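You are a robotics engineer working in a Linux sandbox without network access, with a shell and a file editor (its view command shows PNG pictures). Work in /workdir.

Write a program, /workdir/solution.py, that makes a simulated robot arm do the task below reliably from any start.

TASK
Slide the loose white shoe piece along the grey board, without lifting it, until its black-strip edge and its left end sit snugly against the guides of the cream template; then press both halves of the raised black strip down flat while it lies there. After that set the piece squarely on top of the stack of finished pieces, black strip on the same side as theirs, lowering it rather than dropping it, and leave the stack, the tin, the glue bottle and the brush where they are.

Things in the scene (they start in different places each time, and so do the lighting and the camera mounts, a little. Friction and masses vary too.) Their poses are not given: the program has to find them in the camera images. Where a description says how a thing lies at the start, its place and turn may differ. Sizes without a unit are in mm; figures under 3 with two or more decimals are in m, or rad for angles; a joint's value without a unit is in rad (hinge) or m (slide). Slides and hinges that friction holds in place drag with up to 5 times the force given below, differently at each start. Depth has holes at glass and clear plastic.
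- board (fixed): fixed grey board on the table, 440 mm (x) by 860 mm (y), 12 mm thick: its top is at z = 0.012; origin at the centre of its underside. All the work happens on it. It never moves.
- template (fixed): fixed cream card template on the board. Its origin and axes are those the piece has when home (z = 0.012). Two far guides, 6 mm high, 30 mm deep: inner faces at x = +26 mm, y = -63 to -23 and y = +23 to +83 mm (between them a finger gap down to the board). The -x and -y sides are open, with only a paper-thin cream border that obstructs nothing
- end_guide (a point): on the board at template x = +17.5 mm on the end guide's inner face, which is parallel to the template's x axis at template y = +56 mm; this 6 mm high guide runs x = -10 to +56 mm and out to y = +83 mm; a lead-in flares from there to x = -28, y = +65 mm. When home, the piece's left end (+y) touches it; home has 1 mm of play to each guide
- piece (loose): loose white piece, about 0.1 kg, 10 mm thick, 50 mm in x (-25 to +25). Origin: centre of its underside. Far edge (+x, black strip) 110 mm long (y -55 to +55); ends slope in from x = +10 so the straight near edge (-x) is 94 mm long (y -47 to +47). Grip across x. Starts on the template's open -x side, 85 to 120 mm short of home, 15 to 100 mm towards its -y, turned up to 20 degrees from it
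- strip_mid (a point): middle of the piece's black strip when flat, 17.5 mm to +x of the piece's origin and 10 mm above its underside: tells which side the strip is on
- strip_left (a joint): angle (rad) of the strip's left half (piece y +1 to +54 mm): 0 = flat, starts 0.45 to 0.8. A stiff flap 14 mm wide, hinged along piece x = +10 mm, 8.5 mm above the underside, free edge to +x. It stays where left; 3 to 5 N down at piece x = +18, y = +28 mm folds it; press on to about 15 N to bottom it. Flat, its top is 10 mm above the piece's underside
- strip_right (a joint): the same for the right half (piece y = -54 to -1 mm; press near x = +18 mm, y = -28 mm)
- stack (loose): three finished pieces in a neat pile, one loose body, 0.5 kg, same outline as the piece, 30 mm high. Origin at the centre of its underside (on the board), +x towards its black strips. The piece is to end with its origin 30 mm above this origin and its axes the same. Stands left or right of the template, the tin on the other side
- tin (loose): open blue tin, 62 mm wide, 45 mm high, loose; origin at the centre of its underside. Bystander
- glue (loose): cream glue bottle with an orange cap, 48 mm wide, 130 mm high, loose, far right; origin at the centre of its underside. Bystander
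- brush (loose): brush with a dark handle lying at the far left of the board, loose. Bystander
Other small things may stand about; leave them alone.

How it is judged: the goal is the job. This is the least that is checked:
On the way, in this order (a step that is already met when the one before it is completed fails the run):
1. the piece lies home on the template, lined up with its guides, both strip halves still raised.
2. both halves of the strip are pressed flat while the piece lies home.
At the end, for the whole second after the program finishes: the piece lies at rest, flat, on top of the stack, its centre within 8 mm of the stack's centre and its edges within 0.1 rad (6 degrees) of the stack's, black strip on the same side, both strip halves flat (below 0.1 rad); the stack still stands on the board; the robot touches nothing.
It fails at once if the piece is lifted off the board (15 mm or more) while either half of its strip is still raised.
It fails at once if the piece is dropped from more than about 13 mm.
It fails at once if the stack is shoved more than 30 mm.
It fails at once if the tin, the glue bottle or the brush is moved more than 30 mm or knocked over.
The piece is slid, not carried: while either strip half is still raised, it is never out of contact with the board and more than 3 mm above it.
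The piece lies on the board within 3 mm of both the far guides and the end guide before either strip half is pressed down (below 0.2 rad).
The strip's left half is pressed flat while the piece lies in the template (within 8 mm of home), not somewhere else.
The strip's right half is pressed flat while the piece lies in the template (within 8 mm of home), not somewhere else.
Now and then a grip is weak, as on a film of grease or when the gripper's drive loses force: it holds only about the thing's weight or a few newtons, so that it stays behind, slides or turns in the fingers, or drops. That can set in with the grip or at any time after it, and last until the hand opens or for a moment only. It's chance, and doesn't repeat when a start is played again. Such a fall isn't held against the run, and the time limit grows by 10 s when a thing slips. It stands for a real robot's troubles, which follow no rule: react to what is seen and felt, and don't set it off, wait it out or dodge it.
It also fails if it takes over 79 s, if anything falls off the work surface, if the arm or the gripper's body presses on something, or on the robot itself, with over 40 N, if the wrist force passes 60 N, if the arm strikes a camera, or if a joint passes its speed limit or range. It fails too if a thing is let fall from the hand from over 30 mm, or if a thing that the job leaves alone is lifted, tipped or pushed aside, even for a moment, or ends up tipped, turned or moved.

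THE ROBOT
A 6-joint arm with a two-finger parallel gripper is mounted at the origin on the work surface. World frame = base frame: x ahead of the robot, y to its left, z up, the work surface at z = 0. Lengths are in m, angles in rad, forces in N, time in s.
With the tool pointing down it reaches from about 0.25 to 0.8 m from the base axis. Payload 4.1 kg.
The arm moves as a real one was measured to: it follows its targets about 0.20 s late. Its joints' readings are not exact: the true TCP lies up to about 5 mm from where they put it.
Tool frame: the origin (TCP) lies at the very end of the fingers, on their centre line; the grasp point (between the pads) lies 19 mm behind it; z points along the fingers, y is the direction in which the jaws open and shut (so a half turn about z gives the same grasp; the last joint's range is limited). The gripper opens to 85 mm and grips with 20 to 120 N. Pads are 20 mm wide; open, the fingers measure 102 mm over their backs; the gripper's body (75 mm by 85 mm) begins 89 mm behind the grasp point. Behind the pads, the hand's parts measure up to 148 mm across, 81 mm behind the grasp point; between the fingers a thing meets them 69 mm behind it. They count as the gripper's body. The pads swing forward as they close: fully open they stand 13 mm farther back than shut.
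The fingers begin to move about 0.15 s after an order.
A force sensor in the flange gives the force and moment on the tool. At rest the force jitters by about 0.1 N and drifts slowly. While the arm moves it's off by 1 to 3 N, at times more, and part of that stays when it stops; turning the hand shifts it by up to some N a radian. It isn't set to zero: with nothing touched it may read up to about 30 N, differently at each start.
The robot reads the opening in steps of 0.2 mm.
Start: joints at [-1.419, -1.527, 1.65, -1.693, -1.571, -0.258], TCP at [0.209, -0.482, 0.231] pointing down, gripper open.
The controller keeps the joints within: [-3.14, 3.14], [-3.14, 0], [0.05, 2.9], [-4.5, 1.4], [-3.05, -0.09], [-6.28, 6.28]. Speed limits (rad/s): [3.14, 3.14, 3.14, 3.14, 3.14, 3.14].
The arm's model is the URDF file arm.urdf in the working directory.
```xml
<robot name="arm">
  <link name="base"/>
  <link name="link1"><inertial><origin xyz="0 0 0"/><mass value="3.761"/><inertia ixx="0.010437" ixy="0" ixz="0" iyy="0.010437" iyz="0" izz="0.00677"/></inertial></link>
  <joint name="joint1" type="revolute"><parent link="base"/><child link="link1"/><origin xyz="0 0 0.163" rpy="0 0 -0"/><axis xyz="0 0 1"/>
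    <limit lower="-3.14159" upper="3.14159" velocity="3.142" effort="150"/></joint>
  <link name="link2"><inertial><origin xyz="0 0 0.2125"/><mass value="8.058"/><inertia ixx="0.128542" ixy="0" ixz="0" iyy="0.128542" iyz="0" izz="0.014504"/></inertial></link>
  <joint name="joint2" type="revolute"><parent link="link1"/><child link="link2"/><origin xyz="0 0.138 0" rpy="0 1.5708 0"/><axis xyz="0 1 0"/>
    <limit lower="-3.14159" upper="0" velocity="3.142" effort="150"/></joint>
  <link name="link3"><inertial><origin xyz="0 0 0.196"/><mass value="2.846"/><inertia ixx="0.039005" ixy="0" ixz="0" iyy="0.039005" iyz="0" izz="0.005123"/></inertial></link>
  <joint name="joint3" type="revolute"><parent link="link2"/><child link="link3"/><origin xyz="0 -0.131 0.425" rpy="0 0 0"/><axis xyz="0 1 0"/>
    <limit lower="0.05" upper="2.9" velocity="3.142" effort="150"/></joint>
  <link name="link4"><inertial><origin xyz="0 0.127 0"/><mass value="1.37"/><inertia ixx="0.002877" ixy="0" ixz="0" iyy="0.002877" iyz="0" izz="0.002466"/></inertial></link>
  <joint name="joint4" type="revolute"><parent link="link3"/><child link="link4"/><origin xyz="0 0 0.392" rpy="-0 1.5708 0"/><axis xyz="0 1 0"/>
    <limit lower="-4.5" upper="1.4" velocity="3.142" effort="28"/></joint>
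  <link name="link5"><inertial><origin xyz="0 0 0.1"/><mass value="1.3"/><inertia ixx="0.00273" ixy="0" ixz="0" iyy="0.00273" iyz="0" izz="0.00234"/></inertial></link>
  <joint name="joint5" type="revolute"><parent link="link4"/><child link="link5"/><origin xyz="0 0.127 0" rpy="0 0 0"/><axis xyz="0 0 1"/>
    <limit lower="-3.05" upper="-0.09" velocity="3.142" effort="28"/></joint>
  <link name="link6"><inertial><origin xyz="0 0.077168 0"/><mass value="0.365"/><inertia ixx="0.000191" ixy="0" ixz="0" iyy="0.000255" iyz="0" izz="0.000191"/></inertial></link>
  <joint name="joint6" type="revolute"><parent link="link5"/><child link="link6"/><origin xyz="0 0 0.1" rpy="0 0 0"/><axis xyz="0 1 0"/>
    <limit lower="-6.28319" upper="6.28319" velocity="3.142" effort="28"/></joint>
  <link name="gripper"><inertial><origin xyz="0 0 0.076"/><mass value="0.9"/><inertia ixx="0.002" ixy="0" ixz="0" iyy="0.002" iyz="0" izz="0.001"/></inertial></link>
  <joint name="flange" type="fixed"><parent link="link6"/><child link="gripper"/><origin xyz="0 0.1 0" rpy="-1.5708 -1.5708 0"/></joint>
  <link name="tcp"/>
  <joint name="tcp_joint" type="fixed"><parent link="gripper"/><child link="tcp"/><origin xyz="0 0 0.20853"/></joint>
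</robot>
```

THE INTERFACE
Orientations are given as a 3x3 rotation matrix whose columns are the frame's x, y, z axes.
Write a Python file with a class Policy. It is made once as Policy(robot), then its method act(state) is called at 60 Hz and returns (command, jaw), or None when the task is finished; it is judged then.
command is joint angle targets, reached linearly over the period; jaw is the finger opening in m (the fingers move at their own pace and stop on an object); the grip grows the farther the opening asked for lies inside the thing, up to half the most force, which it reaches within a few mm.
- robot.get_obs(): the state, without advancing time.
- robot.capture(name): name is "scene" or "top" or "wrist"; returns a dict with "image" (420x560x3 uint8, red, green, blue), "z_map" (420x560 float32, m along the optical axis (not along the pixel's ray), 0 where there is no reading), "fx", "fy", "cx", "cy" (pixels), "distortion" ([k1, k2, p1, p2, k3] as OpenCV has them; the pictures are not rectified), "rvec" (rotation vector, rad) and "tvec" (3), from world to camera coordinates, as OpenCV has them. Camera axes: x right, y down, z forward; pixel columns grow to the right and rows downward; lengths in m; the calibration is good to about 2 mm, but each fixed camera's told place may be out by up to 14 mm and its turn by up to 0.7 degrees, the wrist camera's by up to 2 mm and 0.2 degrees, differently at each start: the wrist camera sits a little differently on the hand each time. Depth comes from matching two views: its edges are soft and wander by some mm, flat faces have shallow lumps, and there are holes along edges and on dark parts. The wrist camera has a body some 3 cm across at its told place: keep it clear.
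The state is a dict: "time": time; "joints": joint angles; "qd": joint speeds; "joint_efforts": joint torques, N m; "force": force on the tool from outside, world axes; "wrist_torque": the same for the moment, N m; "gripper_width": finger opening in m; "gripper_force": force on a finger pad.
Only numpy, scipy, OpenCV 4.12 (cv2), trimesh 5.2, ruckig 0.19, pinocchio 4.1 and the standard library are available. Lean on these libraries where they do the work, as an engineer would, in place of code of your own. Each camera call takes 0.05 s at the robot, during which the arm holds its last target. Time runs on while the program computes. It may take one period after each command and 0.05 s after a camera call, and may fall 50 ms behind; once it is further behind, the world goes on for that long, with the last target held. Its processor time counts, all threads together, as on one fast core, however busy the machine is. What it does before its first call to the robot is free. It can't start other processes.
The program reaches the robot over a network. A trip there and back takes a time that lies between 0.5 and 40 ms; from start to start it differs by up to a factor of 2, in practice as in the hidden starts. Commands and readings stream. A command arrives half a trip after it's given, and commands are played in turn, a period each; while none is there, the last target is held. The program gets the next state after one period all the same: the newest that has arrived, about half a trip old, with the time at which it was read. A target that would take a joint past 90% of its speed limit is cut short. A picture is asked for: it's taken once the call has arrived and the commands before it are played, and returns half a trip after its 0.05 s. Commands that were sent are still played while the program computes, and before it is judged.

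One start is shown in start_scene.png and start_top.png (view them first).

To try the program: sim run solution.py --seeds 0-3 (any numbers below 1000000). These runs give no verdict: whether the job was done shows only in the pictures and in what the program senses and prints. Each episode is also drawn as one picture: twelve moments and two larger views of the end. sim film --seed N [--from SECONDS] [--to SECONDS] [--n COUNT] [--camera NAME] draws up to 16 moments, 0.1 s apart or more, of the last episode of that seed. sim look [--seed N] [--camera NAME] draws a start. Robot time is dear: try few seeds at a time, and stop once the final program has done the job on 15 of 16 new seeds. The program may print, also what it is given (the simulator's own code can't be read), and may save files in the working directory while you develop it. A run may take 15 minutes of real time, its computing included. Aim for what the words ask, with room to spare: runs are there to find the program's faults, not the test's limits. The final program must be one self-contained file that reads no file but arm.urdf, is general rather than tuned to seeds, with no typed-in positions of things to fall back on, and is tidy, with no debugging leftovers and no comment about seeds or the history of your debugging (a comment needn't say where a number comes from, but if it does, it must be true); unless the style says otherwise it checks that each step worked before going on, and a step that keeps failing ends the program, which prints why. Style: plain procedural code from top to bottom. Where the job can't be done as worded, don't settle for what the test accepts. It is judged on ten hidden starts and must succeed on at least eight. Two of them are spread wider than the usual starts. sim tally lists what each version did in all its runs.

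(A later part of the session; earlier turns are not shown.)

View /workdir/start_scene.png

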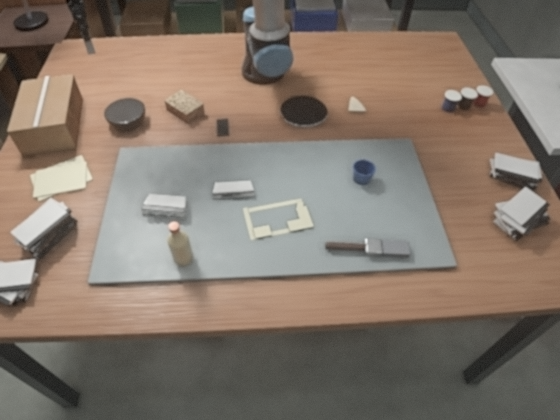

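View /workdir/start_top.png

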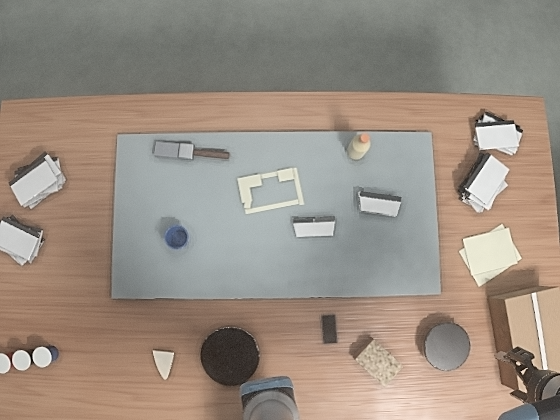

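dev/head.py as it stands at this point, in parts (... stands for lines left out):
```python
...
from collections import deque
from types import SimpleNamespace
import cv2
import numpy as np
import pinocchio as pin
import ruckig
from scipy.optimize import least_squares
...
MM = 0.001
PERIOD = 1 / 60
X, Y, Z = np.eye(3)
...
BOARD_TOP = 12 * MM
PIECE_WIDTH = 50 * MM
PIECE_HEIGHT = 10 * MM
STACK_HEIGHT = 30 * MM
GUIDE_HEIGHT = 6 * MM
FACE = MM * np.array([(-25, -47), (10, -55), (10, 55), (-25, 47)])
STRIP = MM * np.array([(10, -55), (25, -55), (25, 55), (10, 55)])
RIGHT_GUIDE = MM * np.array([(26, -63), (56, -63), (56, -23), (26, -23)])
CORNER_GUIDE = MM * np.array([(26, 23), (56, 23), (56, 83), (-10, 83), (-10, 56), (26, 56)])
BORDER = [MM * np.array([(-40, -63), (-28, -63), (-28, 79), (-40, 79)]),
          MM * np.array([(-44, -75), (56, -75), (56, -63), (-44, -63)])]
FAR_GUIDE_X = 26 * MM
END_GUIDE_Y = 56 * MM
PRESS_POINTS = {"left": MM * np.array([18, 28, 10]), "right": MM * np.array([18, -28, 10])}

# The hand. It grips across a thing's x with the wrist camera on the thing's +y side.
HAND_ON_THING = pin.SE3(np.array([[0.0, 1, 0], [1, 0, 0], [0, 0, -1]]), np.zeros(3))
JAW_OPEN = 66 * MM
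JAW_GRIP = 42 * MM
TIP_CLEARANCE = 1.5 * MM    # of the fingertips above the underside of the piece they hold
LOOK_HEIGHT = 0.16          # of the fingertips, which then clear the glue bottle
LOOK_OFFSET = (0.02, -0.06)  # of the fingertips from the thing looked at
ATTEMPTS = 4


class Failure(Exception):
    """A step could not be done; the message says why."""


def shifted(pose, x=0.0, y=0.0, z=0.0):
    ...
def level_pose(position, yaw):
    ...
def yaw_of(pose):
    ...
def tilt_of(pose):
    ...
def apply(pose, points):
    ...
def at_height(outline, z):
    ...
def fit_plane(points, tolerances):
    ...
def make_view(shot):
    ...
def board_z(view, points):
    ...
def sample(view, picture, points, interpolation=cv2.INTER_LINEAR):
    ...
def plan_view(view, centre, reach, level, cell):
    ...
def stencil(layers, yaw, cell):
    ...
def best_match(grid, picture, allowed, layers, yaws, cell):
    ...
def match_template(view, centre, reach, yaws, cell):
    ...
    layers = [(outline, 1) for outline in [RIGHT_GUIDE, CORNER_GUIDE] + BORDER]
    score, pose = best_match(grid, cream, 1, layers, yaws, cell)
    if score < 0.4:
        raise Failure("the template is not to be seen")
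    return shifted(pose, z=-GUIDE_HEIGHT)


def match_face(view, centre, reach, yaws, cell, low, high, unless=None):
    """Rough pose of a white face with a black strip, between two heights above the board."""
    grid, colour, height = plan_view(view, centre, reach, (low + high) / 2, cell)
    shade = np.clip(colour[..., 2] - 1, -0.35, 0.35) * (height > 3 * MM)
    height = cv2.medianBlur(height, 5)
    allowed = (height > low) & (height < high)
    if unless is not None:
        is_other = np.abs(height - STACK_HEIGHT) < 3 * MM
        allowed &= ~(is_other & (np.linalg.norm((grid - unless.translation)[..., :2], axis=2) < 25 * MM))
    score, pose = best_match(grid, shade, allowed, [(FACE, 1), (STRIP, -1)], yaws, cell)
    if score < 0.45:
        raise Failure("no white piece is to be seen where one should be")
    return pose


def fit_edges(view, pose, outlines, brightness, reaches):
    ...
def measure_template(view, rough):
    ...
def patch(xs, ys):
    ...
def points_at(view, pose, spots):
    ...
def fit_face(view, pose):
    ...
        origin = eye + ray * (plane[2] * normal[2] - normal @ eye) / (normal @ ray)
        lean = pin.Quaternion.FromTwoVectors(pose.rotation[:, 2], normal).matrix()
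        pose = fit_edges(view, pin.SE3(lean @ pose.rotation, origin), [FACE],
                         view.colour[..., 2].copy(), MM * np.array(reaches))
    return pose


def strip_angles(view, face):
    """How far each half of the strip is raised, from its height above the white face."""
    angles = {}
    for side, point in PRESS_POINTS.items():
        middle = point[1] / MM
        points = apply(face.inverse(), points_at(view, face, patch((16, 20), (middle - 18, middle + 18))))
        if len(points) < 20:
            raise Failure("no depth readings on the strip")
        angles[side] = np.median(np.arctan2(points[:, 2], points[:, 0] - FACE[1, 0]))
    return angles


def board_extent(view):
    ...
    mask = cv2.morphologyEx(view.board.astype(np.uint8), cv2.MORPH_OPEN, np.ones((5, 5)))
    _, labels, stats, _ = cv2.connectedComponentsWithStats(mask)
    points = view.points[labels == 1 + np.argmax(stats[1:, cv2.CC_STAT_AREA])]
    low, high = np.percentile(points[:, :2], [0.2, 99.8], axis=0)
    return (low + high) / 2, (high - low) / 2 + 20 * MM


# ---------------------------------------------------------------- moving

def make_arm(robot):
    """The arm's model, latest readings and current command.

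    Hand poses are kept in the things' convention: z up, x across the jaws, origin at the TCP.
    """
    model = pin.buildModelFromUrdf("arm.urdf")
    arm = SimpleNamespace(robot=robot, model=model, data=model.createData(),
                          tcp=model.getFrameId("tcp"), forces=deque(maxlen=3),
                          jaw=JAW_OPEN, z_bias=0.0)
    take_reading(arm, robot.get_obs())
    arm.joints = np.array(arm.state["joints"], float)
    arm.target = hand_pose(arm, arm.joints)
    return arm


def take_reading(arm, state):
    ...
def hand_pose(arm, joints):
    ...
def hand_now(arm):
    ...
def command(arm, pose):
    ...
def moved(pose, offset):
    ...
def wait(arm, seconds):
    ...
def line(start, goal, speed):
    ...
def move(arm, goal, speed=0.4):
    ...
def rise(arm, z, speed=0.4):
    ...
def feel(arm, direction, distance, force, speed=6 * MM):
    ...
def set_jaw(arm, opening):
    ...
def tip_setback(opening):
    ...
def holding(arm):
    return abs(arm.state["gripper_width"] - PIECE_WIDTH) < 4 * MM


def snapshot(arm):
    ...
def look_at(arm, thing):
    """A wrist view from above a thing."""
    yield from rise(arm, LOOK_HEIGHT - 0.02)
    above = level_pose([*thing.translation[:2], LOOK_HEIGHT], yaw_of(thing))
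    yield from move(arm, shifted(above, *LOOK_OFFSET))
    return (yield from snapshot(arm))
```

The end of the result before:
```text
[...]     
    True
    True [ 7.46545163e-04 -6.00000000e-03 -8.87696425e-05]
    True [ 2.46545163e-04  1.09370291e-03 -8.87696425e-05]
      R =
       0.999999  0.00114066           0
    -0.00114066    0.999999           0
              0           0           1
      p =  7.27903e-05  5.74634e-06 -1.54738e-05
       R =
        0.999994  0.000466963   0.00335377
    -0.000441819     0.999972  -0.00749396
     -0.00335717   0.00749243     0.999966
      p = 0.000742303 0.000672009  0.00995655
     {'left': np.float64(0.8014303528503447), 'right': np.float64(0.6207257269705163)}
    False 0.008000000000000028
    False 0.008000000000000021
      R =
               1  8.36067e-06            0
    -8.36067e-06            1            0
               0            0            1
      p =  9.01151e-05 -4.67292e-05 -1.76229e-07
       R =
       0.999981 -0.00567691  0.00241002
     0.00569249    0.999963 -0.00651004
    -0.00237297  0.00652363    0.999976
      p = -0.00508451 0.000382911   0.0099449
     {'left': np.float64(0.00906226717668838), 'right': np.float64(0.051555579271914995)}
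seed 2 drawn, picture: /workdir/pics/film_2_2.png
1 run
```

```bash
cd /workdir; python3 - <<'E'
import pickle,numpy as np,cv2
L,SH,MK=pickle.load(open('dev/exp.pkl','rb'))
np.set_printoptions(suppress=True,linewidth=200,precision=2)
d=dict((i,n) for n,i in MK)
for i in range(MK[0][1],len(L)):
    if i in d: print('--',d[i])
    if i%7==0 and L[i,3]<.035: r=L[i]; print('%.2f'%r[0],r[1:4]*1000,(r[4:7]-r[1:4])*1000,r[7:10]-L[MK[0][1]+15,7:10],'%.1f %.0f'%(r[10]*1000,r[11]))
ims=[c['image'][...,::-1] for c in SH[1:7]]
cv2.imwrite('dev/a.png',np.vstack([np.hstack(ims[:3]),np.hstack(ims[3:])]))
E
```

View /workdir/dev/a.png

```text
-- touch
5.71 [568.44 -16.08   7.06] [-0.1   0.    1.66] [ 0.49 -0.03 -0.18] 65.9 0
5.83 [568.44 -16.08   7.06] [-0.02 -0.    0.54] [ 0.06  0.06 -0.03] 65.9 0
5.94 [568.44 -16.08   7.06] [-0.01 -0.02  0.16] [-0.23  0.27 -0.03] 65.9 0
6.06 [568.44 -16.08   6.56] [-0.02  0.01  0.53] [-0.11 -0.04  0.12] 65.9 0
6.17 [568.44 -16.08   5.86] [-0.01 -0.03  1.  ] [-0.02  0.31  0.19] 65.9 0
6.29 [568.44 -16.08   5.16] [0.03 0.   1.21] [ 0.03  0.12 -0.04] 65.9 0
6.41 [568.44 -16.08   4.46] [-0.   -0.01  1.22] [ 0.02 -0.11 -0.38] 65.9 0
6.53 [568.44 -16.08   3.76] [-0.   -0.01  1.25] [ 0.01 -0.2  -0.44] 65.9 0
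6.64 [568.44 -16.08   3.06] [0.   0.01 1.28] [-0.28  0.06 -0.35] 65.9 0
6.76 [568.44 -16.08   2.36] [-0.01  0.01  1.25] [ 0.34  0.13 -0.46] 65.9 0
6.88 [568.44 -16.08   1.66] [ 0.01 -0.    1.27] [0.16 0.01 0.1 ] 65.9 0
6.99 [568.44 -16.08   0.96] [ 0.08 -0.04  1.44] [-3.05  0.48  8.74] 65.9 4
7.11 [568.44 -16.08   2.4 ] [ 0.16 -0.06 -0.03] [-4.94  0.81 11.93] 65.9 6
7.22 [568.44 -16.08   2.4 ] [ 0.09 -0.05  0.05] [-2.22  0.44  4.41] 65.9 2
7.34 [568.44 -16.08   2.4 ] [0.04 0.01 0.09] [-1.46  0.36  2.18] 65.9 1
7.46 [568.44 -16.08   2.4 ] [0.03 0.03 0.09] [-0.86  0.54  1.78] 65.9 1
7.58 [568.44 -16.08   2.4 ] [-0.01 -0.02  0.05] [-0.7   0.38  1.42] 65.9 1
-- up
7.69 [568.44 -16.08   2.64] [ 0.02 -0.01 -0.16] [-0.94  0.37  1.65] 65.9 1
7.81 [568.44 -16.08   4.89] [ 0.03 -0.02 -2.3 ] [-0.21  0.23 -0.42] 65.9 0
7.92 [568.44 -16.08   7.12] [-0.05  0.02 -3.58] [-0.23  0.13 -0.63] 65.9 0
-- grip
8.04 [568.44 -16.08   7.35] [ 0.03  0.   -1.84] [ 0.04  0.49 -0.66] 65.9 0
8.16 [568.44 -16.08   7.35] [ 0.03  0.   -0.61] [ 0.05  0.3  -0.73] 65.9 0
8.28 [568.44 -16.08   7.35] [-0.01  0.01 -0.22] [-0.09  0.06 -1.11] 53.9 0
8.39 [568.44 -16.08   7.35] [ 0.67 -0.19  0.74] [0.17 0.16 8.2 ] 45.3 61
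8.51 [568.44 -16.08   7.35] [ 0.68 -0.18  0.77] [0.22 0.06 7.65] 45.3 61
8.62 [568.44 -16.08   7.35] [ 0.66 -0.16  0.76] [0.53 0.01 7.82] 45.3 61
8.74 [568.44 -16.08   7.35] [ 0.67 -0.16  0.77] [0.48 0.18 7.56] 45.3 61
8.86 [568.44 -16.08   7.35] [ 0.67 -0.16  0.75] [0.47 0.16 7.68] 45.3 61
-- down
9.05 [568.44 -16.08   7.35] [ 0.66 -0.18  0.77] [0.62 0.01 7.58] 45.3 61
9.17 [568.44 -16.08   7.35] [ 0.67 -0.14  0.79] [0.42 0.18 7.68] 45.3 61
9.28 [568.44 -16.08   7.35] [ 0.69 -0.18  0.78] [0.55 0.01 7.58] 45.3 61
9.40 [568.44 -16.08   7.05] [ 0.66 -0.17  1.04] [0.38 0.19 7.94] 45.3 61
9.52 [568.44 -16.08   6.7 ] [ 0.68 -0.19  1.35] [-1.4   0.39 11.56] 45.3 62
9.63 [568.44 -16.08   8.06] [ 0.74 -0.22 -0.01] [-2.95  0.58 14.61] 45.3 62
9.75 [568.44 -16.08   8.06] [ 0.54 -0.13  0.1 ] [ 1.02 -0.17  3.47] 45.3 61
9.87 [568.44 -16.08   8.06] [ 0.32 -0.07  0.14] [0.49 0.1  1.33] 45.3 61
9.98 [568.44 -16.08   8.06] [ 0.2  -0.04  0.14] [0.28 0.04 0.62] 45.3 61
-- slide
10.10 [568.45 -16.08   8.06] [ 0.18 -0.06  0.15] [0.3  0.1  0.24] 45.3 61
10.22 [569.04 -15.75   8.06] [-0.38 -0.41  0.19] [ 0.26 -0.03  0.45] 45.3 61
10.33 [571.26 -14.53   8.06] [-2.44 -1.5   0.16] [-0.58 -0.3   0.98] 45.3 61
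10.45 [575.2  -12.36   8.06] [-5.15 -2.98  0.17] [-0.86 -0.28  0.72] 45.3 61
10.57 [580.12  -9.64   8.07] [-7.4  -4.24  0.16] [-0.96 -0.33  0.37] 45.3 61
10.68 [585.11  -6.89   8.07] [-8.44 -4.81  0.12] [-0.67  0.2   0.3 ] 45.3 61
10.80 [590.09  -4.14   8.07] [-8.78 -4.98  0.11] [-1.18 -0.59  1.05] 45.3 61
10.92 [595.08  -1.39   8.07] [-8.89 -5.03  0.1 ] [-1.01 -0.49  1.25] 45.3 61
11.03 [600.06   1.36   8.08] [-8.92 -5.05  0.12] [-1.11 -0.42  0.59] 45.3 61
11.15 [605.02   4.09   8.08] [-8.9 -5.   0.1] [-1.24  0.16  0.18] 45.3 61
11.27 [609.2    6.4    8.08] [-8.13 -4.57  0.11] [-0.97 -0.05  0.18] 45.3 61
11.38 [611.69   7.77   8.08] [-5.99 -3.43  0.12] [-1.08 -1.16 -0.1 ] 45.3 61
11.50 [612.5    8.22   8.08] [-3.22 -1.84  0.11] [-1.14 -0.46  0.09] 45.3 61
-- slide2
11.62 [612.55   8.23   8.08] [-1.24 -0.75  0.06] [-0.78  0.03 -0.1 ] 45.3 61
11.73 [613.64   8.07   8.08] [-1.44 -0.11  0.11] [-0.93 -0.34  0.41] 45.3 61
11.85 [617.07   7.56   8.08] [-4.12  0.51  0.1 ] [-0.89 -0.36  0.64] 45.3 61
11.97 [622.85   6.71   8.08] [-7.84  1.16  0.07] [-1.18  0.36  0.65] 45.3 61
12.08 [629.74   5.7    8.08] [-10.7    1.58   0.07] [-1.04  0.48 -0.22] 45.3 61
12.20 [636.66   4.68   8.08] [-11.9    1.75   0.04] [-0.82 -0.28 -0.01] 45.3 61
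12.32 [643.59   3.67   8.08] [-12.26   1.78   0.11] [-0.9   0.11 -0.06] 45.3 61
12.43 [650.51   2.65   8.08] [-12.42   1.85   0.06] [-1.16  0.18 -0.22] 45.3 61
12.55 [657.37   1.64   8.08] [-12.39   1.83   0.02] [-0.86 -0.47 -0.69] 45.3 61
12.67 [662.91   0.83   8.08] [-11.05   1.62   0.04] [-0.98 -0.17 -0.12] 45.3 61
12.78 [666.06   0.36   8.08] [-7.91  1.2   0.02] [-0.44  0.82 -0.29] 45.3 61
12.90 [666.94   0.24   8.08] [-4.1   0.62  0.03] [-1.14  0.4  -0.4 ] 45.3 61
-- x
13.02 [666.95   0.23   8.08] [-1.49  0.25  0.03] [-0.92  0.12 -0.18] 45.3 61
13.13 [666.95   0.23   8.08] [-0.49  0.1   0.02] [-1.03  0.22 -0.29] 45.3 61
13.25 [666.95   0.23   8.08] [-0.14  0.04  0.05] [-1.29  0.29  0.03] 45.3 61
13.37 [667.24   0.19   8.08] [-0.33  0.08  0.04] [-1.22  0.13 -0.28] 45.3 61
13.48 [667.93   0.07   8.08] [-0.87  0.17  0.05] [-1.26 -0.01 -0.18] 45.3 61
13.60 [668.62  -0.04   8.08] [-1.13  0.21  0.03] [-1.39 -0.1  -0.28] 45.3 61
13.72 [669.32  -0.16   8.08] [-1.19  0.19  0.05] [-0.92  0.01 -0.36] 45.3 61
13.83 [670.01  -0.27   8.08] [-1.22  0.22  0.06] [-0.89  0.09 -0.3 ] 45.3 61
13.95 [670.7   -0.39   8.08] [-1.25  0.21  0.02] [-0.91  0.21 -0.6 ] 45.3 61
14.07 [671.39  -0.5    8.08] [-1.26  0.22  0.03] [-0.73  0.12 -0.6 ] 45.3 61
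14.18 [672.08  -0.61   8.08] [-1.25  0.19  0.01] [-0.81  0.23 -0.6 ] 45.3 61
14.30 [672.77  -0.73   8.08] [-1.25  0.24  0.02] [-0.65  0.49 -0.6 ] 45.3 61
14.42 [673.46  -0.84   8.08] [-1.25  0.2   0.03] [-0.64  0.33 -0.65] 45.3 61
14.53 [674.15  -0.96   8.08] [-1.57  0.22 -0.01] [-7.82  0.75  3.85] 45.3 62
14.65 [672.56  -0.69   8.08] [ 0.23 -0.05  0.  ] [-13.34   1.26   8.21] 45.3 62
14.77 [672.15  -0.63   8.08] [ 0.43 -0.09  0.03] [-6.77  0.49  3.1 ] 45.3 62
-- y
14.88 [672.12  -0.62   8.08] [ 0.29 -0.05  0.03] [-2.16  0.17 -0.14] 45.3 61
15.00 [672.12  -0.62   8.08] [ 0.18 -0.02  0.05] [-0.35  0.37 -0.83] 45.3 61
15.12 [672.12  -0.62   8.08] [ 0.09 -0.02  0.05] [-0.55  0.35 -0.71] 45.3 61
15.23 [672.16  -0.43   8.08] [ 0.02 -0.25  0.04] [-0.38  0.21 -0.77] 45.3 61
15.35 [672.27   0.27   8.08] [-0.12 -0.8   0.01] [-0.89  0.14 -0.78] 45.3 61
15.47 [672.38   0.96   8.08] [-0.17 -1.12  0.01] [-0.64 -0.04 -0.24] 45.3 61
15.58 [672.5    1.65   8.08] [-0.17 -1.27  0.03] [-0.69  0.04 -0.32] 45.3 61
15.70 [672.61   2.34   8.08] [-0.17 -1.26  0.03] [-0.52 -0.12 -0.18] 45.3 61
15.82 [672.73   3.03   8.08] [-0.16 -1.29  0.06] [-0.66  0.01 -0.31] 45.3 61
15.93 [672.84   3.72   8.08] [-0.17 -1.3   0.08] [-0.53  0.05 -0.24] 45.3 61
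16.05 [672.96   4.41   8.08] [-0.16 -1.31  0.08] [-0.74 -0.27 -0.21] 45.3 61
16.17 [673.07   5.1    8.08] [-0.16 -1.28  0.03] [-0.74 -0.39 -0.39] 45.3 61
16.28 [673.19   5.79   8.08] [-0.17 -1.31  0.03] [-0.23 -0.47 -0.53] 45.3 61
16.40 [673.3    6.48   8.08] [-0.17 -1.27  0.07] [-0.2  -0.53 -0.61] 45.3 61
16.52 [673.41   7.17   8.08] [-0.19 -1.28  0.03] [-0.25 -0.69 -0.43] 45.3 61
16.63 [673.53   7.86   8.08] [-0.25 -1.64  0.03] [-1.87 -3.94  0.09] 45.3 61
16.75 [673.28   6.38   8.08] [ 0.02 -0.02  0.05] [-3.03 -7.73  0.43] 45.3 61
16.87 [673.24   6.13   8.08] [0.06 0.11 0.03] [-2.96 -7.4   0.36] 45.3 61
16.98 [673.2    5.88   8.08] [0.09 0.2  0.03] [-1.4  -3.14 -0.45] 45.3 61
17.10 [673.2    5.88   8.08] [0.08 0.08 0.04] [-0.42 -0.9  -0.74] 45.3 61
17.22 [673.2    5.88   8.08] [0.06 0.04 0.03] [-0.23 -0.29 -0.67] 45.3 61
17.33 [673.2    5.88   8.08] [0.05 0.03 0.03] [-0.33 -0.02 -0.87] 45.3 61
-- open
17.52 [673.2    5.88   8.08] [0.03 0.04 0.03] [-0.31 -0.14 -0.91] 45.3 61
17.64 [673.2    5.88   8.08] [-0.04  0.01 -0.05] [-0.62 -0.4  -1.48] 50.0 2
17.76 [673.2    5.88   8.08] [ 0.01 -0.01 -0.01] [-0.09 -0.17 -0.8 ] 65.7 0
17.88 [673.2    5.88   8.08] [-0.02  0.02 -0.04] [-0.29 -0.33 -0.96] 65.9 0
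17.99 [673.2    5.88   8.58] [-0.01 -0.01 -0.49] [-0.51 -0.25 -0.86] 65.9 0
18.11 [673.2    5.88  17.93] [-0.09  0.04 -9.63] [-0.33  0.   -1.28] 65.9 0
-- press
21.16 [695.53  30.57  34.52] [-0.04 -0.08  0.79] [-0.4   0.2  -0.59] 0.0 0
21.27 [695.53  30.57  33.82] [ 0.   -0.05  1.1 ] [-0.51  0.42 -0.42] 0.0 0
21.39 [695.53  30.57  33.12] [-0.02 -0.    1.22] [-0.37  0.09 -0.54] 0.0 0
21.51 [695.53  30.57  32.42] [ 0.02 -0.02  1.24] [-0.21  0.12 -0.45] 0.0 0
21.62 [695.53  30.57  31.72] [ 0.01 -0.04  1.26] [-0.42  0.19 -0.4 ] 0.0 0
21.74 [695.53  30.57  31.02] [ 0.01 -0.01  1.27] [-0.38  0.   -0.17] 0.0 0
21.86 [695.53  30.57  30.32] [-0.01 -0.01  1.26] [-0.12 -0.23 -0.14] 0.0 0
21.98 [695.53  30.57  29.62] [ 0.   -0.01  1.26] [-0.15 -0.48 -0.14] 0.0 0
22.09 [695.53  30.57  28.92] [ 0.03 -0.01  1.29] [ 0.06 -0.57 -0.3 ] 0.0 0
22.21 [695.53  30.57  28.22] [ 0.02 -0.01  1.3 ] [-0.13  0.02 -0.06] 0.0 0
22.32 [695.53  30.57  27.52] [-0.02 -0.02  1.26] [-0.21 -0.12  0.11] 0.0 0
22.44 [695.53  30.57  26.82] [ 0.01 -0.02  1.29] [-0.48 -0.49 -0.36] 0.0 0
22.56 [695.53  30.57  26.12] [ 0.12 -0.03  1.44] [-1.15 -0.19  3.14] -0.0 2
22.68 [695.53  30.57  25.42] [ 0.34 -0.05  1.85] [-0.59 -0.4   4.95] -0.0 3
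22.79 [695.53  30.57  24.72] [ 0.55 -0.13  2.02] [ 0.26 -0.57  6.45] 0.0 3
22.91 [695.53  30.57  24.02] [ 0.71 -0.09  2.21] [ 0.76 -0.23  6.31] 0.0 3
23.02 [695.53  30.57  23.32] [ 0.66 -0.09  2.18] [ 0.7  -0.04  6.02] 0.0 3
23.14 [695.53  30.57  22.62] [ 0.57 -0.07  2.03] [ 0.57 -0.19  5.72] 0.0 3
23.26 [695.53  30.57  21.92] [ 0.58 -0.06  2.01] [ 0.49 -0.03  4.89] 0.0 3
23.38 [695.53  30.57  21.22] [ 0.5  -0.09  1.92] [0.5  0.28 4.93] 0.0 2
23.49 [695.53  30.57  20.52] [ 0.48 -0.11  1.92] [ 0.35 -0.26  4.73] 0.0 2
23.61 [695.53  30.57  19.82] [ 0.45 -0.06  1.86] [0.56 0.06 4.41] 0.0 2
23.73 [695.53  30.57  19.12] [ 0.47 -0.03  1.85] [ 0.19 -0.15  4.23] 0.0 2
23.84 [695.53  30.57  18.42] [ 0.48 -0.06  1.89] [ 0.24 -0.3   4.38] 0.0 2
23.96 [695.53  30.57  18.22] [ 0.42 -0.07  1.34] [ 0.43 -0.12  4.22] 0.0 2
24.07 [695.53  30.57  18.22] [ 0.43 -0.08  0.84] [ 0.73 -0.06  4.17] 0.0 2
24.19 [695.53  30.57  18.22] [ 0.46 -0.07  0.69] [ 0.87 -0.03  4.33] 0.0 2
24.31 [695.53  30.57  18.22] [ 0.48 -0.04  0.65] [ 0.72 -0.02  4.09] 0.0 2
24.43 [695.53  30.57  18.22] [ 0.45 -0.09  0.57] [0.68 0.09 4.41] 0.0 2
24.54 [695.53  30.57  18.22] [ 0.45 -0.08  0.59] [0.79 0.16 4.46] 0.0 2
24.66 [695.53  30.57  18.28] [ 0.46 -0.09  0.54] [0.77 0.05 4.44] 0.0 2
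24.77 [695.53  30.57  23.28] [ 0.42 -0.09 -4.44] [0.74 0.21 3.44] 0.0 2
24.89 [695.53  30.57  32.88] [ -0.1    0.   -12.53] [ 0.18  0.17 -1.1 ] 0.0 0
-- press
26.06 [686.39 -24.68  34.62] [0.01 0.15 0.58] [-0.09  0.68 -0.63] 0.0 0
26.18 [686.39 -24.68  33.92] [0.04 0.06 1.04] [-0.13  0.26 -0.67] 0.0 0
26.29 [686.39 -24.68  33.22] [ 0.01 -0.04  1.18] [-0.3   0.33 -0.7 ] 0.0 0
26.41 [686.39 -24.68  32.52] [0.   0.   1.26] [-0.32  0.21 -0.5 ] 0.0 0
26.52 [686.39 -24.68  31.82] [-0.   -0.01  1.24] [-0.26  0.06 -0.6 ] 0.0 0
26.64 [686.39 -24.68  31.12] [ 0.01 -0.01  1.28] [-0.2  -0.25 -0.57] 0.0 0
26.76 [686.39 -24.68  30.42] [ 0.02 -0.03  1.31] [-0.29 -0.33 -0.53] 0.0 0
26.88 [686.39 -24.68  29.72] [0.01 0.01 1.29] [-0.61 -0.31 -0.37] 0.0 0
26.99 [686.39 -24.68  29.02] [-0.01  0.01  1.25] [-0.88  0.12 -0.43] 0.0 0
27.11 [686.39 -24.68  28.32] [-0.01 -0.    1.26] [-0.56 -0.19 -0.53] 0.0 0
27.23 [686.39 -24.68  27.62] [-0.01 -0.02  1.25] [ 0.01 -0.28 -0.73] 0.0 0
27.34 [686.39 -24.68  26.92] [0.01 0.   1.25] [-0.66 -0.06 -0.39] 0.0 0
27.46 [686.39 -24.68  26.22] [-0.01  0.02  1.29] [-0.66 -0.25 -0.42] 0.0 0
27.57 [686.39 -24.68  25.52] [ 0.   -0.04  1.28] [-0.45 -0.49 -0.37] 0.0 0
27.69 [686.39 -24.68  24.82] [ 0.05 -0.    1.31] [-0.94  0.07  2.02] 0.0 1
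27.81 [686.39 -24.68  24.12] [ 0.26 -0.06  1.73] [-1.62  0.03  6.09] 0.0 3
27.93 [686.39 -24.68  23.42] [ 0.44 -0.07  1.96] [-0.7   0.34  6.49] -0.0 3
28.04 [686.39 -24.68  22.72] [ 0.65 -0.08  2.18] [0.65 0.05 7.32] -0.0 4
28.16 [686.39 -24.68  22.02] [ 0.83 -0.17  2.33] [ 1.05 -0.2   7.29] -0.0 4
28.27 [686.39 -24.68  21.32] [ 0.77 -0.2   2.28] [ 1.02 -0.57  7.41] -0.0 4
28.39 [686.39 -24.68  20.62] [ 0.7  -0.19  2.19] [ 1.17 -0.35  7.05] -0.0 4
28.51 [686.39 -24.68  19.92] [ 0.72 -0.18  2.22] [ 1.19 -0.54  6.33] -0.0 3
28.62 [686.39 -24.68  19.22] [ 0.67 -0.2   2.15] [ 1.18 -0.34  6.03] -0.0 3
28.74 [686.39 -24.68  18.52] [ 0.64 -0.18  2.13] [ 1.29 -0.26  6.39] -0.0 3
28.86 [686.39 -24.68  18.22] [ 0.62 -0.16  1.68] [ 1.09 -0.21  6.17] -0.0 3
28.98 [686.39 -24.68  18.22] [ 0.57 -0.11  1.1 ] [ 1.01 -0.13  5.97] -0.0 3
29.09 [686.39 -24.68  18.22] [ 0.57 -0.14  0.87] [ 0.56 -0.07  5.76] -0.0 3
29.21 [686.39 -24.68  18.22] [ 0.55 -0.13  0.79] [ 0.66 -0.18  6.07] -0.0 3
29.32 [686.39 -24.68  18.22] [ 0.58 -0.15  0.83] [ 0.67 -0.14  5.85] -0.0 3
29.44 [686.39 -24.68  18.22] [ 0.59 -0.12  0.8 ] [ 0.6  -0.18  6.3 ] -0.0 3
29.56 [686.39 -24.68  18.23] [ 0.58 -0.14  0.78] [ 0.6  -0.19  6.41] -0.0 3
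29.68 [686.39 -24.68  21.98] [ 0.56 -0.12 -2.96] [ 0.71 -0.25  5.62] -0.0 3
29.79 [686.39 -24.68  31.78] [ -0.    -0.01 -11.82] [-0.53 -0.16 -1.4 ] -0.0 0
```

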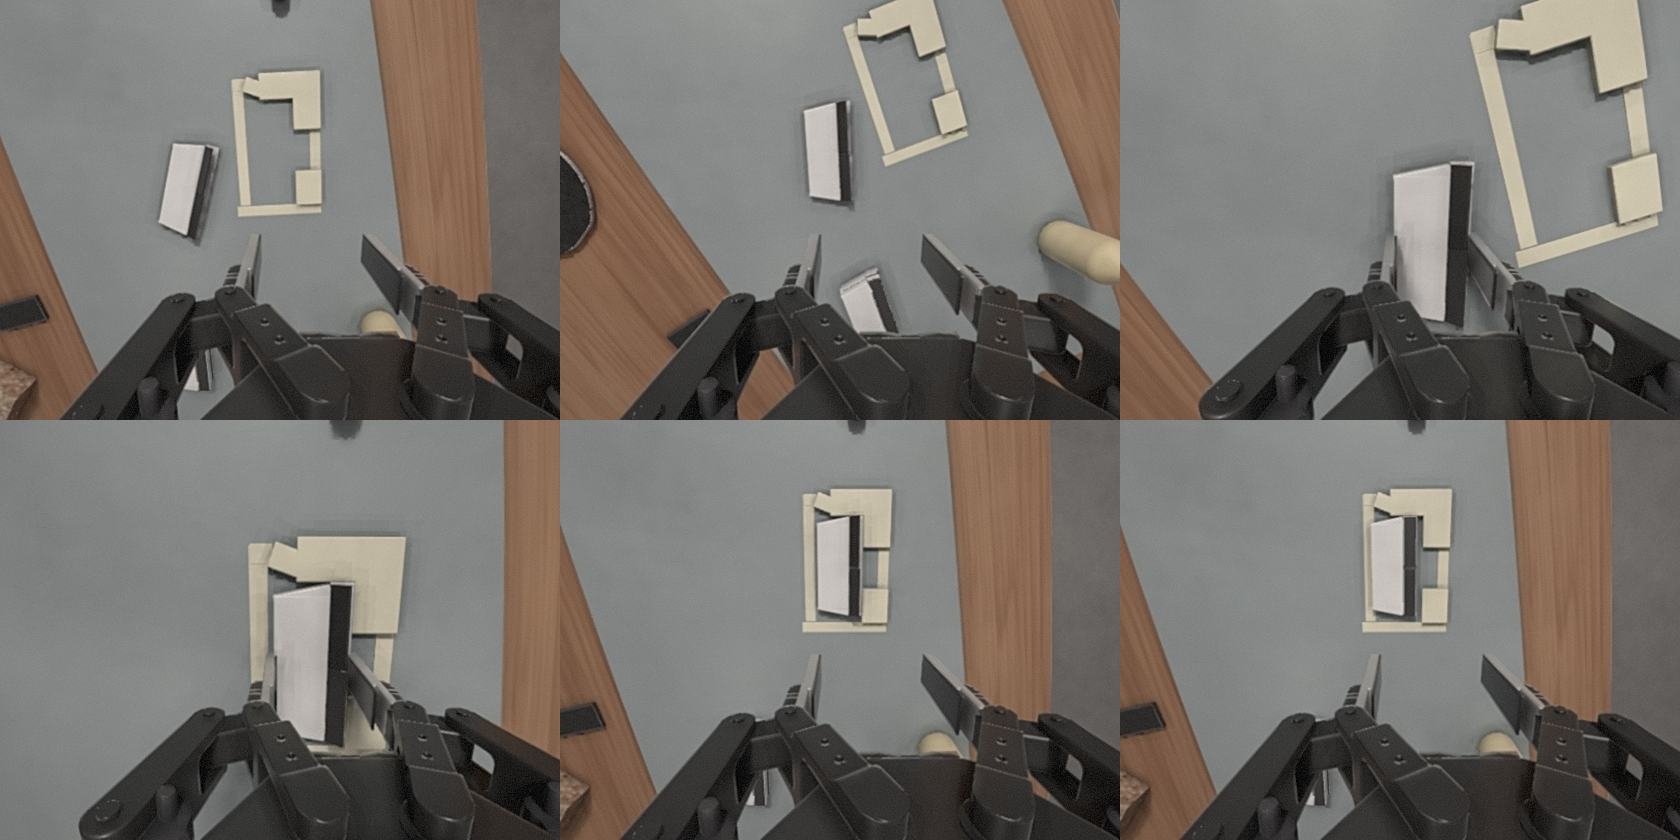

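```bash
cd /workdir; python3 - <<'E'
s=open('dev/head.py').read()
s=s.replace("JAW_GRIP = 42 * MM","JAW_GRIP = 39 * MM")
s=s.replace("""PRESS_POINTS = {"left": MM * np.array([18, 28, 10]), "right": MM * np.array([18, -28, 10])}""","""STRIP_HALVES = {"left": 28 * MM, "right": -28 * MM}""")
s=s.replace("""    for side, point in PRESS_POINTS.items():
        middle = point[1] / MM
        points = apply(face.inverse(), points_at(view, face, patch((16, 20), (middle - 18, middle + 18))))
""","""    for side, y in STRIP_HALVES.items():
        spots = patch((16, 20), (-18, 18)) + y * Y
        points = apply(face.inverse(), points_at(view, face, spots))
""")
s=s.replace('''def strip_angles(view, face):
    """How far each half of the strip is raised, from its height above the white face."""
''','''def measure_piece(view, rough, reach, turn, low, high, stack=None):
    """Pose of the piece (or the stack's top piece) whose face is between two heights."""
    yaws = yaw_of(rough) + np.radians(np.arange(-turn, turn + 1, 4))
    face = match_face(view, rough.translation, reach + 0.06, yaws, 2 * MM, low, high, stack)
    return shifted(fit_face(view, face), z=-PIECE_HEIGHT)


def levelled(pose):
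    """The pose without a tilt that is only measuring noise."""
    return level_pose(pose.translation, yaw_of(pose)) if tilt_of(pose) < 0.04 else pose


def guide_gaps(piece, template):
    """The piece's distances from the two far guides and from the end guide."""
    corners = apply(template.inverse() * piece, at_height(STRIP, 0))
    return np.array([*(FAR_GUIDE_X - corners[1:3, 0]), END_GUIDE_Y - corners[2:, 1].max()])


def strip_angles(view, piece):
    """How far each half of the strip is raised, from its height above the white face."""
    face = shifted(piece, z=PIECE_HEIGHT)
''')
s=s.replace("""    shade = np.clip(colour[..., 2] - 1, -0.35, 0.35) * (height > 3 * MM)
    height = cv2.medianBlur(height, 5)
    allowed = (height > low) & (height < high)
    if unless is not None:
        is_other = np.abs(height - STACK_HEIGHT) < 3 * MM
        allowed &= ~(is_other & (np.linalg.norm((grid - unless.translation)[..., :2], axis=2) < 25 * MM))
""","""    shade = np.clip(colour[..., 2] - 1, -0.35, 0.35) * (height > low)
    height = cv2.medianBlur(height, 5)
    allowed = (height > low) & (height < high)
    if stack is not None:
        distance = np.linalg.norm((grid - stack.translation)[..., :2], axis=2)
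        bare_stack = (distance < 70 * MM) & (np.abs(height - STACK_HEIGHT) < 2 * MM)
        shade[bare_stack] *= 0.3
        allowed &= ~(bare_stack & (distance < 30 * MM))
""").replace("low, high, unless=None","low, high, stack=None").replace('''    """Rough pose of a white face with a black strip, between two heights above the board."""''','''    """Rough pose of a white face with a black strip, between two heights above the board.

    If the stack's pose is given, its own top face is passed over.
    """''')
s=s.replace('''

# ---------------------------------------------------------------- moving''','''

def survey(view):
    """Rough poses of the template, the piece and the stack in the top view."""
    centre, reach = board_extent(view)
    search = (view, centre, reach, np.radians(np.arange(-180, 180, 6)), 3 * MM)
    return (match_template(*search), match_face(*search, 4 * MM, 18 * MM),
            match_face(*search, 22 * MM, 38 * MM))


def tallest_between(view, start, end):
    """Height above the board of the tallest thing near the line between two poses."""
    way = (end.translation - start.translation)[:2]
    offsets = view.points[..., :2] - start.translation[:2]
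    share = np.clip(offsets @ way / (way @ way + 1e-9), 0, 1)
    near = np.linalg.norm(offsets - share[..., None] * way, axis=2) < 70 * MM
    return np.sort(view.height[near])[-30]


def free_grip(view, piece):
    """Where along the piece the fingers have room to come down, as near its middle as can be."""
    points = apply(piece.inverse(), view.points[view.height < 0.15])
    beside = (np.abs(np.abs(points[:, 0]) - 38 * MM) < 7 * MM) & (points[:, 2] > 3.5 * MM)
    places = MM * np.array([0, 6, -6, 12, -12, 20, -20, 30, -30])
    crowding = [max(10, np.sum(np.abs(points[beside, 1] - y) < 14 * MM)) for y in places]
    return places[np.argmin(crowding)]


# ---------------------------------------------------------------- moving''')
s=s.replace("""    Hand poses are kept in the things' convention: z up, x across the jaws, origin at the TCP.
""","""    Hand poses are kept in the things' convention: z up, x across the jaws, origin at the TCP.
    The bias, learnt by touch, takes a place seen by the wrist camera to where the hand finds it.
""").replace("z_bias=0.0","bias=np.zeros(3)")
s=s.replace("abs(arm.state[\"gripper_width\"] - PIECE_WIDTH) < 4 * MM","JAW_GRIP + 3 * MM < arm.state[\"gripper_width\"] < PIECE_WIDTH + 4 * MM")
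s=s.replace("LOOK_HEIGHT - 0.02","LOOK_HEIGHT - 0.01").replace("speed=0.4","speed=0.5")
s+='''

def reach_for(arm, thing, x=0.0, y=0.0, z=0.0, opening=0.0):
    """The hand pose that puts the fingertips, at an opening, on a point of a thing."""
    return shifted(thing, *(arm.bias + [x, y, z - tip_setback(opening)]))


# ---------------------------------------------------------------- the job

def grip(arm, piece, y, on_board):
    """Close the fingers across the piece. Returns the force read while the hand was still free."""
    arm.jaw = JAW_OPEN
    yield from move(arm, reach_for(arm, piece, y=y, z=28 * MM, opening=JAW_OPEN))
    closed_on_it = reach_for(arm, piece, y=y, z=TIP_CLEARANCE, opening=PIECE_WIDTH)
    yield from move(arm, shifted(closed_on_it, z=5 * MM), 0.1)
    if on_board:
        if not (yield from feel(arm, -Z, 20 * MM, 4, 8 * MM)):
            raise Failure("the fingers did not find the board")
        closed_on_it = shifted(arm.target, z=TIP_CLEARANCE + tip_setback(JAW_OPEN) - tip_setback(PIECE_WIDTH))
        arm.bias[2] = (piece.inverse() * arm.target).translation[2] + tip_setback(JAW_OPEN)
        yield from move(arm, closed_on_it, 0.1)
    else:
        yield from feel(arm, -piece.rotation[:, 2], 5 * MM, 5, 8 * MM)
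    yield from wait(arm, 0.25)
    free_force = arm.force
    yield from set_jaw(arm, JAW_GRIP)
    return free_force


def let_go(arm):
    yield from set_jaw(arm, JAW_OPEN)


def held_piece(arm, y=0.0):
    """Pose of the piece as seen between the fingers."""
    view = yield from snapshot(arm)
    expected = shifted(hand_now(arm), *(-arm.bias - [0, y, TIP_CLEARANCE - tip_setback(PIECE_WIDTH)]))
    height = expected.translation[2] + PIECE_HEIGHT - board_z(view, expected.translation)
    return measure_piece(view, expected, 0.04, 4, max(4 * MM, height - 14 * MM), height + 14 * MM)


def drag(arm, goal, free_force):
    """Move along the board, keeping the held piece lightly pressed on it."""
    start = arm.target
    goal = moved(goal, (start.translation[2] - goal.translation[2]) * Z)
    lift = 0.0
    for pose in line(start, goal, 0.08):
        excess = (arm.force - free_force)[2] - DRAG_FORCE
        lift = np.clip(lift + 0.2 * MM * excess * PERIOD, -2 * MM, 1.2 * MM)
        yield command(arm, moved(pose, lift * Z))


def slide_once(arm, piece, template):
    """Grip the piece, slide it in and butt it against the guides. Returns where it should lie."""
    free_force = yield from grip(arm, piece, 0.0, on_board=True)
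    if not holding(arm):
        print("the fingers missed the piece")
        return piece

    x = np.clip((template.inverse() * piece).translation[0], -55 * MM, -4 * MM)
    yield from drag(arm, reach_for(arm, template, x, -4 * MM), free_force)
    piece = yield from held_piece(arm)
    in_hand = hand_now(arm).inverse() * piece
    if abs(in_hand.translation[1]) > 4 * MM or abs(yaw_of(in_hand)) > 0.04:
        print("the piece slipped in the fingers")
        return piece

    arm.bias[0] = -in_hand.translation[0]
    short_of_home = reach_for(arm, template, -3 * MM, -3 * MM - in_hand.translation[1])
    yield from drag(arm, short_of_home, free_force)
    for axis in template.rotation.T[:2]:
        if (yield from feel(arm, axis, 7 * MM, 7)):
            yield from move(arm, moved(arm.target, -0.4 * MM * axis), 0.05)
    return template


def slide_home(arm, piece, template):
    """Bring the piece snugly against the guides; returns its pose there."""
    for _ in range(ATTEMPTS):
        rough = yield from slide_once(arm, piece, template)
        yield from let_go(arm)
        view = yield from look_at(arm, template if np.allclose(rough.translation, template.translation) else rough)
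        piece = levelled(measure_piece(view, rough, 0.07, 28, 4 * MM, 18 * MM))
        gaps = guide_gaps(piece, measure_template(view, template))
        print(f"gaps to the guides: {np.round(gaps / MM, 1)} mm")
        if np.abs(gaps).max() < 1.8 * MM and tilt_of(piece) < 0.04:
            return piece
    raise Failure("the piece would not sit against the guides")


def press_half(arm, piece, y):
    """Fold one half of the strip with the shut fingers.

    The flap's edge swings towards the guides as it folds, so the stroke slants that way too;
    a straight one would drag the piece out of the template.
    """
    stroke = piece.rotation @ np.array([0.6, 0, -1])
    flat = reach_for(arm, piece, 21 * MM, y, PIECE_HEIGHT)
    start = moved(flat, -13 * MM * stroke)
    yield from move(arm, moved(start, 5 * MM * Z))
    yield from move(arm, start, 0.1)
    yield from wait(arm, 0.2)
    free_force = arm.force
    for travel in np.arange(0, 20 * MM, 8 * MM * PERIOD):
        yield command(arm, moved(start, travel * stroke))
        is_down = hand_now(arm).translation[2] < flat.translation[2] + 0.5 * MM
        if (arm.force - free_force)[2] > (PRESS_FORCE if is_down else 2 * PRESS_FORCE):
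            break
    yield from move(arm, moved(arm.target, 20 * MM * Z), 0.15)


def press_strip(arm, piece, template):
    """Press both halves flat while the piece is home; returns its pose and the view of it."""
    raised = list(STRIP_HALVES)
    for _ in range(ATTEMPTS):
        arm.jaw = 0.0
        for side in raised:
            yield from press_half(arm, piece, STRIP_HALVES[side])
        arm.jaw = JAW_OPEN
        view = yield from look_at(arm, template)
        piece = levelled(measure_piece(view, piece, 0.02, 8, 4 * MM, 18 * MM))
        angles = strip_angles(view, piece)
        gaps = guide_gaps(piece, template)
        print(f"strip angles: {np.round(list(angles.values()), 2)} rad, gaps {np.round(gaps / MM, 1)} mm")
        raised = [side for side in angles if angles[side] > 0.08]
        if not raised:
            return piece, view
        if np.abs(gaps).max() > 5 * MM:
            piece = yield from slide_home(arm, piece, template)
    raise Failure("the strip would not lie flat")


def carry(arm, goal, speed):
    """Move with the piece, stopping if it is lost. Whether it is still held."""
    for pose in line(arm.target, goal, speed):
        if not holding(arm):
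            break
        yield command(arm, pose)
    return holding(arm)


def stack_once(arm, piece, view, seat, overview):
    """Pick the piece up and lower it onto its seat on the stack. Returns about where it is then."""
    y = free_grip(view, piece)
    yield from grip(arm, shifted(piece, x=-0.5 * MM), y, on_board=False)
    if not holding(arm):
        print("the fingers missed the piece")
        return piece

    clear = max(0.0, tallest_between(overview, piece, seat) - STACK_HEIGHT - 5 * MM) + 12 * MM
    above = reach_for(arm, seat, 0, y, clear + TIP_CLEARANCE, PIECE_WIDTH)
    lift = max(above.translation[2] - arm.target.translation[2], 10 * MM)
    lifted = moved(arm.target, lift * Z)
    upright = level_pose(lifted.translation, yaw_of(lifted))
    for goal, speed in [(lifted, 0.12), (upright, 0.2), (above, 0.3)]:
        if not (yield from carry(arm, goal, speed)):
            print("the piece fell from the fingers")
            return hand_now(arm)

    try:
        piece = levelled((yield from held_piece(arm, y)))
    except Failure:
        if holding(arm):
            raise
    if not holding(arm):
        print("the piece fell from the fingers")
        return seat
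    seated = seat * piece.inverse() * hand_now(arm)
    yield from carry(arm, moved(seated, clear * Z), 0.1)
    yield from carry(arm, moved(seated, 3 * MM * Z), 0.1)
    if holding(arm) and not (yield from feel(arm, -Z, 10 * MM, 3.5)) and holding(arm):
        raise Failure("the piece did not come to rest on the stack")
    return seat


def stack_piece(arm, piece, view, stack, overview):
    """Put the piece squarely on the stack, picking it up again wherever it ends up otherwise."""
    seat = shifted(stack, z=STACK_HEIGHT)
    for _ in range(ATTEMPTS):
        rough = yield from stack_once(arm, piece, view, seat, overview)
        yield from let_go(arm)
        view = yield from look_at(arm, level_pose(rough.translation, yaw_of(rough)))
        piece = levelled(measure_piece(view, rough, 0.1, 88, 4 * MM, 50 * MM, stack))
        error = seat.inverse() * piece
        print(f"piece from its seat: {np.round(error.translation / MM, 1)} mm, {yaw_of(error):.3f} rad")
        if np.linalg.norm(error.translation) < 4 * MM and abs(yaw_of(error)) < 0.05 and tilt_of(error) < 0.04:
            return
    raise Failure("the piece would not lie squarely on the stack")


def do_job(arm):
    overview = make_view(arm.robot.capture("top"))
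    template, piece, stack = survey(overview)

    view = yield from look_at(arm, stack)
    top_piece = levelled(measure_piece(view, stack, 0.04, 12, 22 * MM, 38 * MM))
    stack = shifted(top_piece, z=PIECE_HEIGHT - STACK_HEIGHT)
    view = yield from look_at(arm, template)
    template = measure_template(view, template)
    view = yield from look_at(arm, piece)
    piece = levelled(measure_piece(view, piece, 0.04, 12, 4 * MM, 18 * MM))

    piece = yield from slide_home(arm, piece, template)
    piece, view = yield from press_strip(arm, piece, template)
    yield from stack_piece(arm, piece, view, stack, overview)
    print("done")


class Policy:
    def __init__(self, robot):
        self.arm = make_arm(robot)
        self.steps = do_job(self.arm)

    def act(self, state):
        take_reading(self.arm, state)
        try:
            return next(self.steps, None)
        except Failure as failure:
            print(f"giving up: {failure}")
            return None
'''
s=s.replace("ATTEMPTS = 4","DRAG_FORCE = 4.0            # that keeps the piece on the board while it slides\nPRESS_FORCE = 16.0\nATTEMPTS = 4")
open('solution.py','w').write(s)
E
cat > dev/tail.py <<'E'

import pickle,time as _t,builtins,traceback
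LOG=[];SH=[];MK=[]
_P=Policy
def print(*a): builtins.print('%.1f'%(LOG[-1][0] if LOG else 0),*a)
def _wrap(n):
    f=globals()[n]
    def g(*a,**k):
        MK.append((n,len(LOG))); return f(*a,**k)
    globals()[n]=g
for n in 'grip let_go drag feel press_half carry look_at held_piece'.split(): _wrap(n)
class Policy(_P):
    def __init__(s,robot):
        class R:
            def get_obs(_): return robot.get_obs()
            def capture(_,n):
                c=robot.capture(n); SH.append(c); return c
        super().__init__(R())
    def act(s,st):
        a=s.arm
        LOG.append(np.r_[st['time'],a.target.translation,hand_pose(a,st['joints']).translation,st['force'],st['gripper_width'],st['gripper_force']])
        try: c=super().act(st)
        except Exception as e:
            print(traceback.format_exc()); c=None
        if c is None:
            fn='dev/log/%d.pkl'%(_t.time()*10%1e6); print(fn,'bias',(a.bias*1000).round(1))
            pickle.dump((np.array(LOG),SH,MK),open(fn,'wb'))
        return c
E
mkdir -p dev/log; cat > dev/go.sh <<'E'
cd /workdir; cat solution.py dev/tail.py > dev/dbg.py; sim run dev/dbg.py --seeds $1
E
cat > dev/lg.py <<'E'
import pickle,numpy as np,cv2,sys
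L,SH,MK=pickle.load(open(sys.argv[1],'rb'))
np.set_printoptions(suppress=True,linewidth=200,precision=1)
d={}
for n,i in MK: d[i]=d.get(i,'')+' '+n
if len(sys.argv)>2:
  t0,t1,k=map(float,sys.argv[2:5])
  for i in range(len(L)):
    if not t0<L[i,0]<t1: continue
    if i in d: print('--',d[i])
    if i%k==0: r=L[i]; print('%.2f'%r[0],r[4:7]*1000,(r[4:7]-r[1:4])*1000,r[7:10]-L[[j for n,j in MK if n=='feel'][0]+20,7:10],'%.1f %.0f'%(r[10]*1000,r[11]))
else: print([(n,round(float(L[min(i,len(L)-1),0]),1)) for n,i in MK])
ims=[c['image'][...,::-1] for c in SH]
while len(ims)%3: ims.append(ims[0]*0)
cv2.imwrite('dev/a.png',np.vstack([np.hstack(ims[i:i+3]) for i in range(0,len(ims),3)]))
E
sh dev/go.sh 0-1
```

```text
seed 0: ran (37.31 s, 0.44 s of it while the program computed)
  peaks (forces smoothed over 0.04 s; joint_speed as a share of its limit): {'wrist_N': 41.69, 'joint_speed': 0.56}
  printed:
    16.8 gaps to the guides: [0.6 0.4 0.3] mm
    26.1 strip angles: [ 0.02 -0.05] rad, gaps [-0.2  0.1  0.3] mm
    35.9 piece from its seat: [-0.4 -2.9 -0.1] mm, -0.001 rad
    35.9 done
    35.9 dev/log/219382.pkl bias [-0.3  0.   1. ]
seed 1: ran (38.57 s, 0.35 s of it while the program computed)
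  peaks (forces smoothed over 0.04 s; joint_speed as a share of its limit): {'wrist_N': 44.15, 'joint_speed': 0.41}
  printed:
    17.9 gaps to the guides: [ 0.   0.5 -0.1] mm
    27.3 strip angles: [ 0.   -0.04] rad, gaps [-0.1 -0.5  0.4] mm
    37.1 piece from its seat: [-0.3 -2.5  0.2] mm, 0.001 rad
    37.1 done
    37.1 dev/log/219390.pkl bias [1.7 0.  0.2]
seed 0 drawn, picture: /workdir/pics/film_4_0.png
seed 1 drawn, picture: /workdir/pics/film_4_1.png
2 run
```

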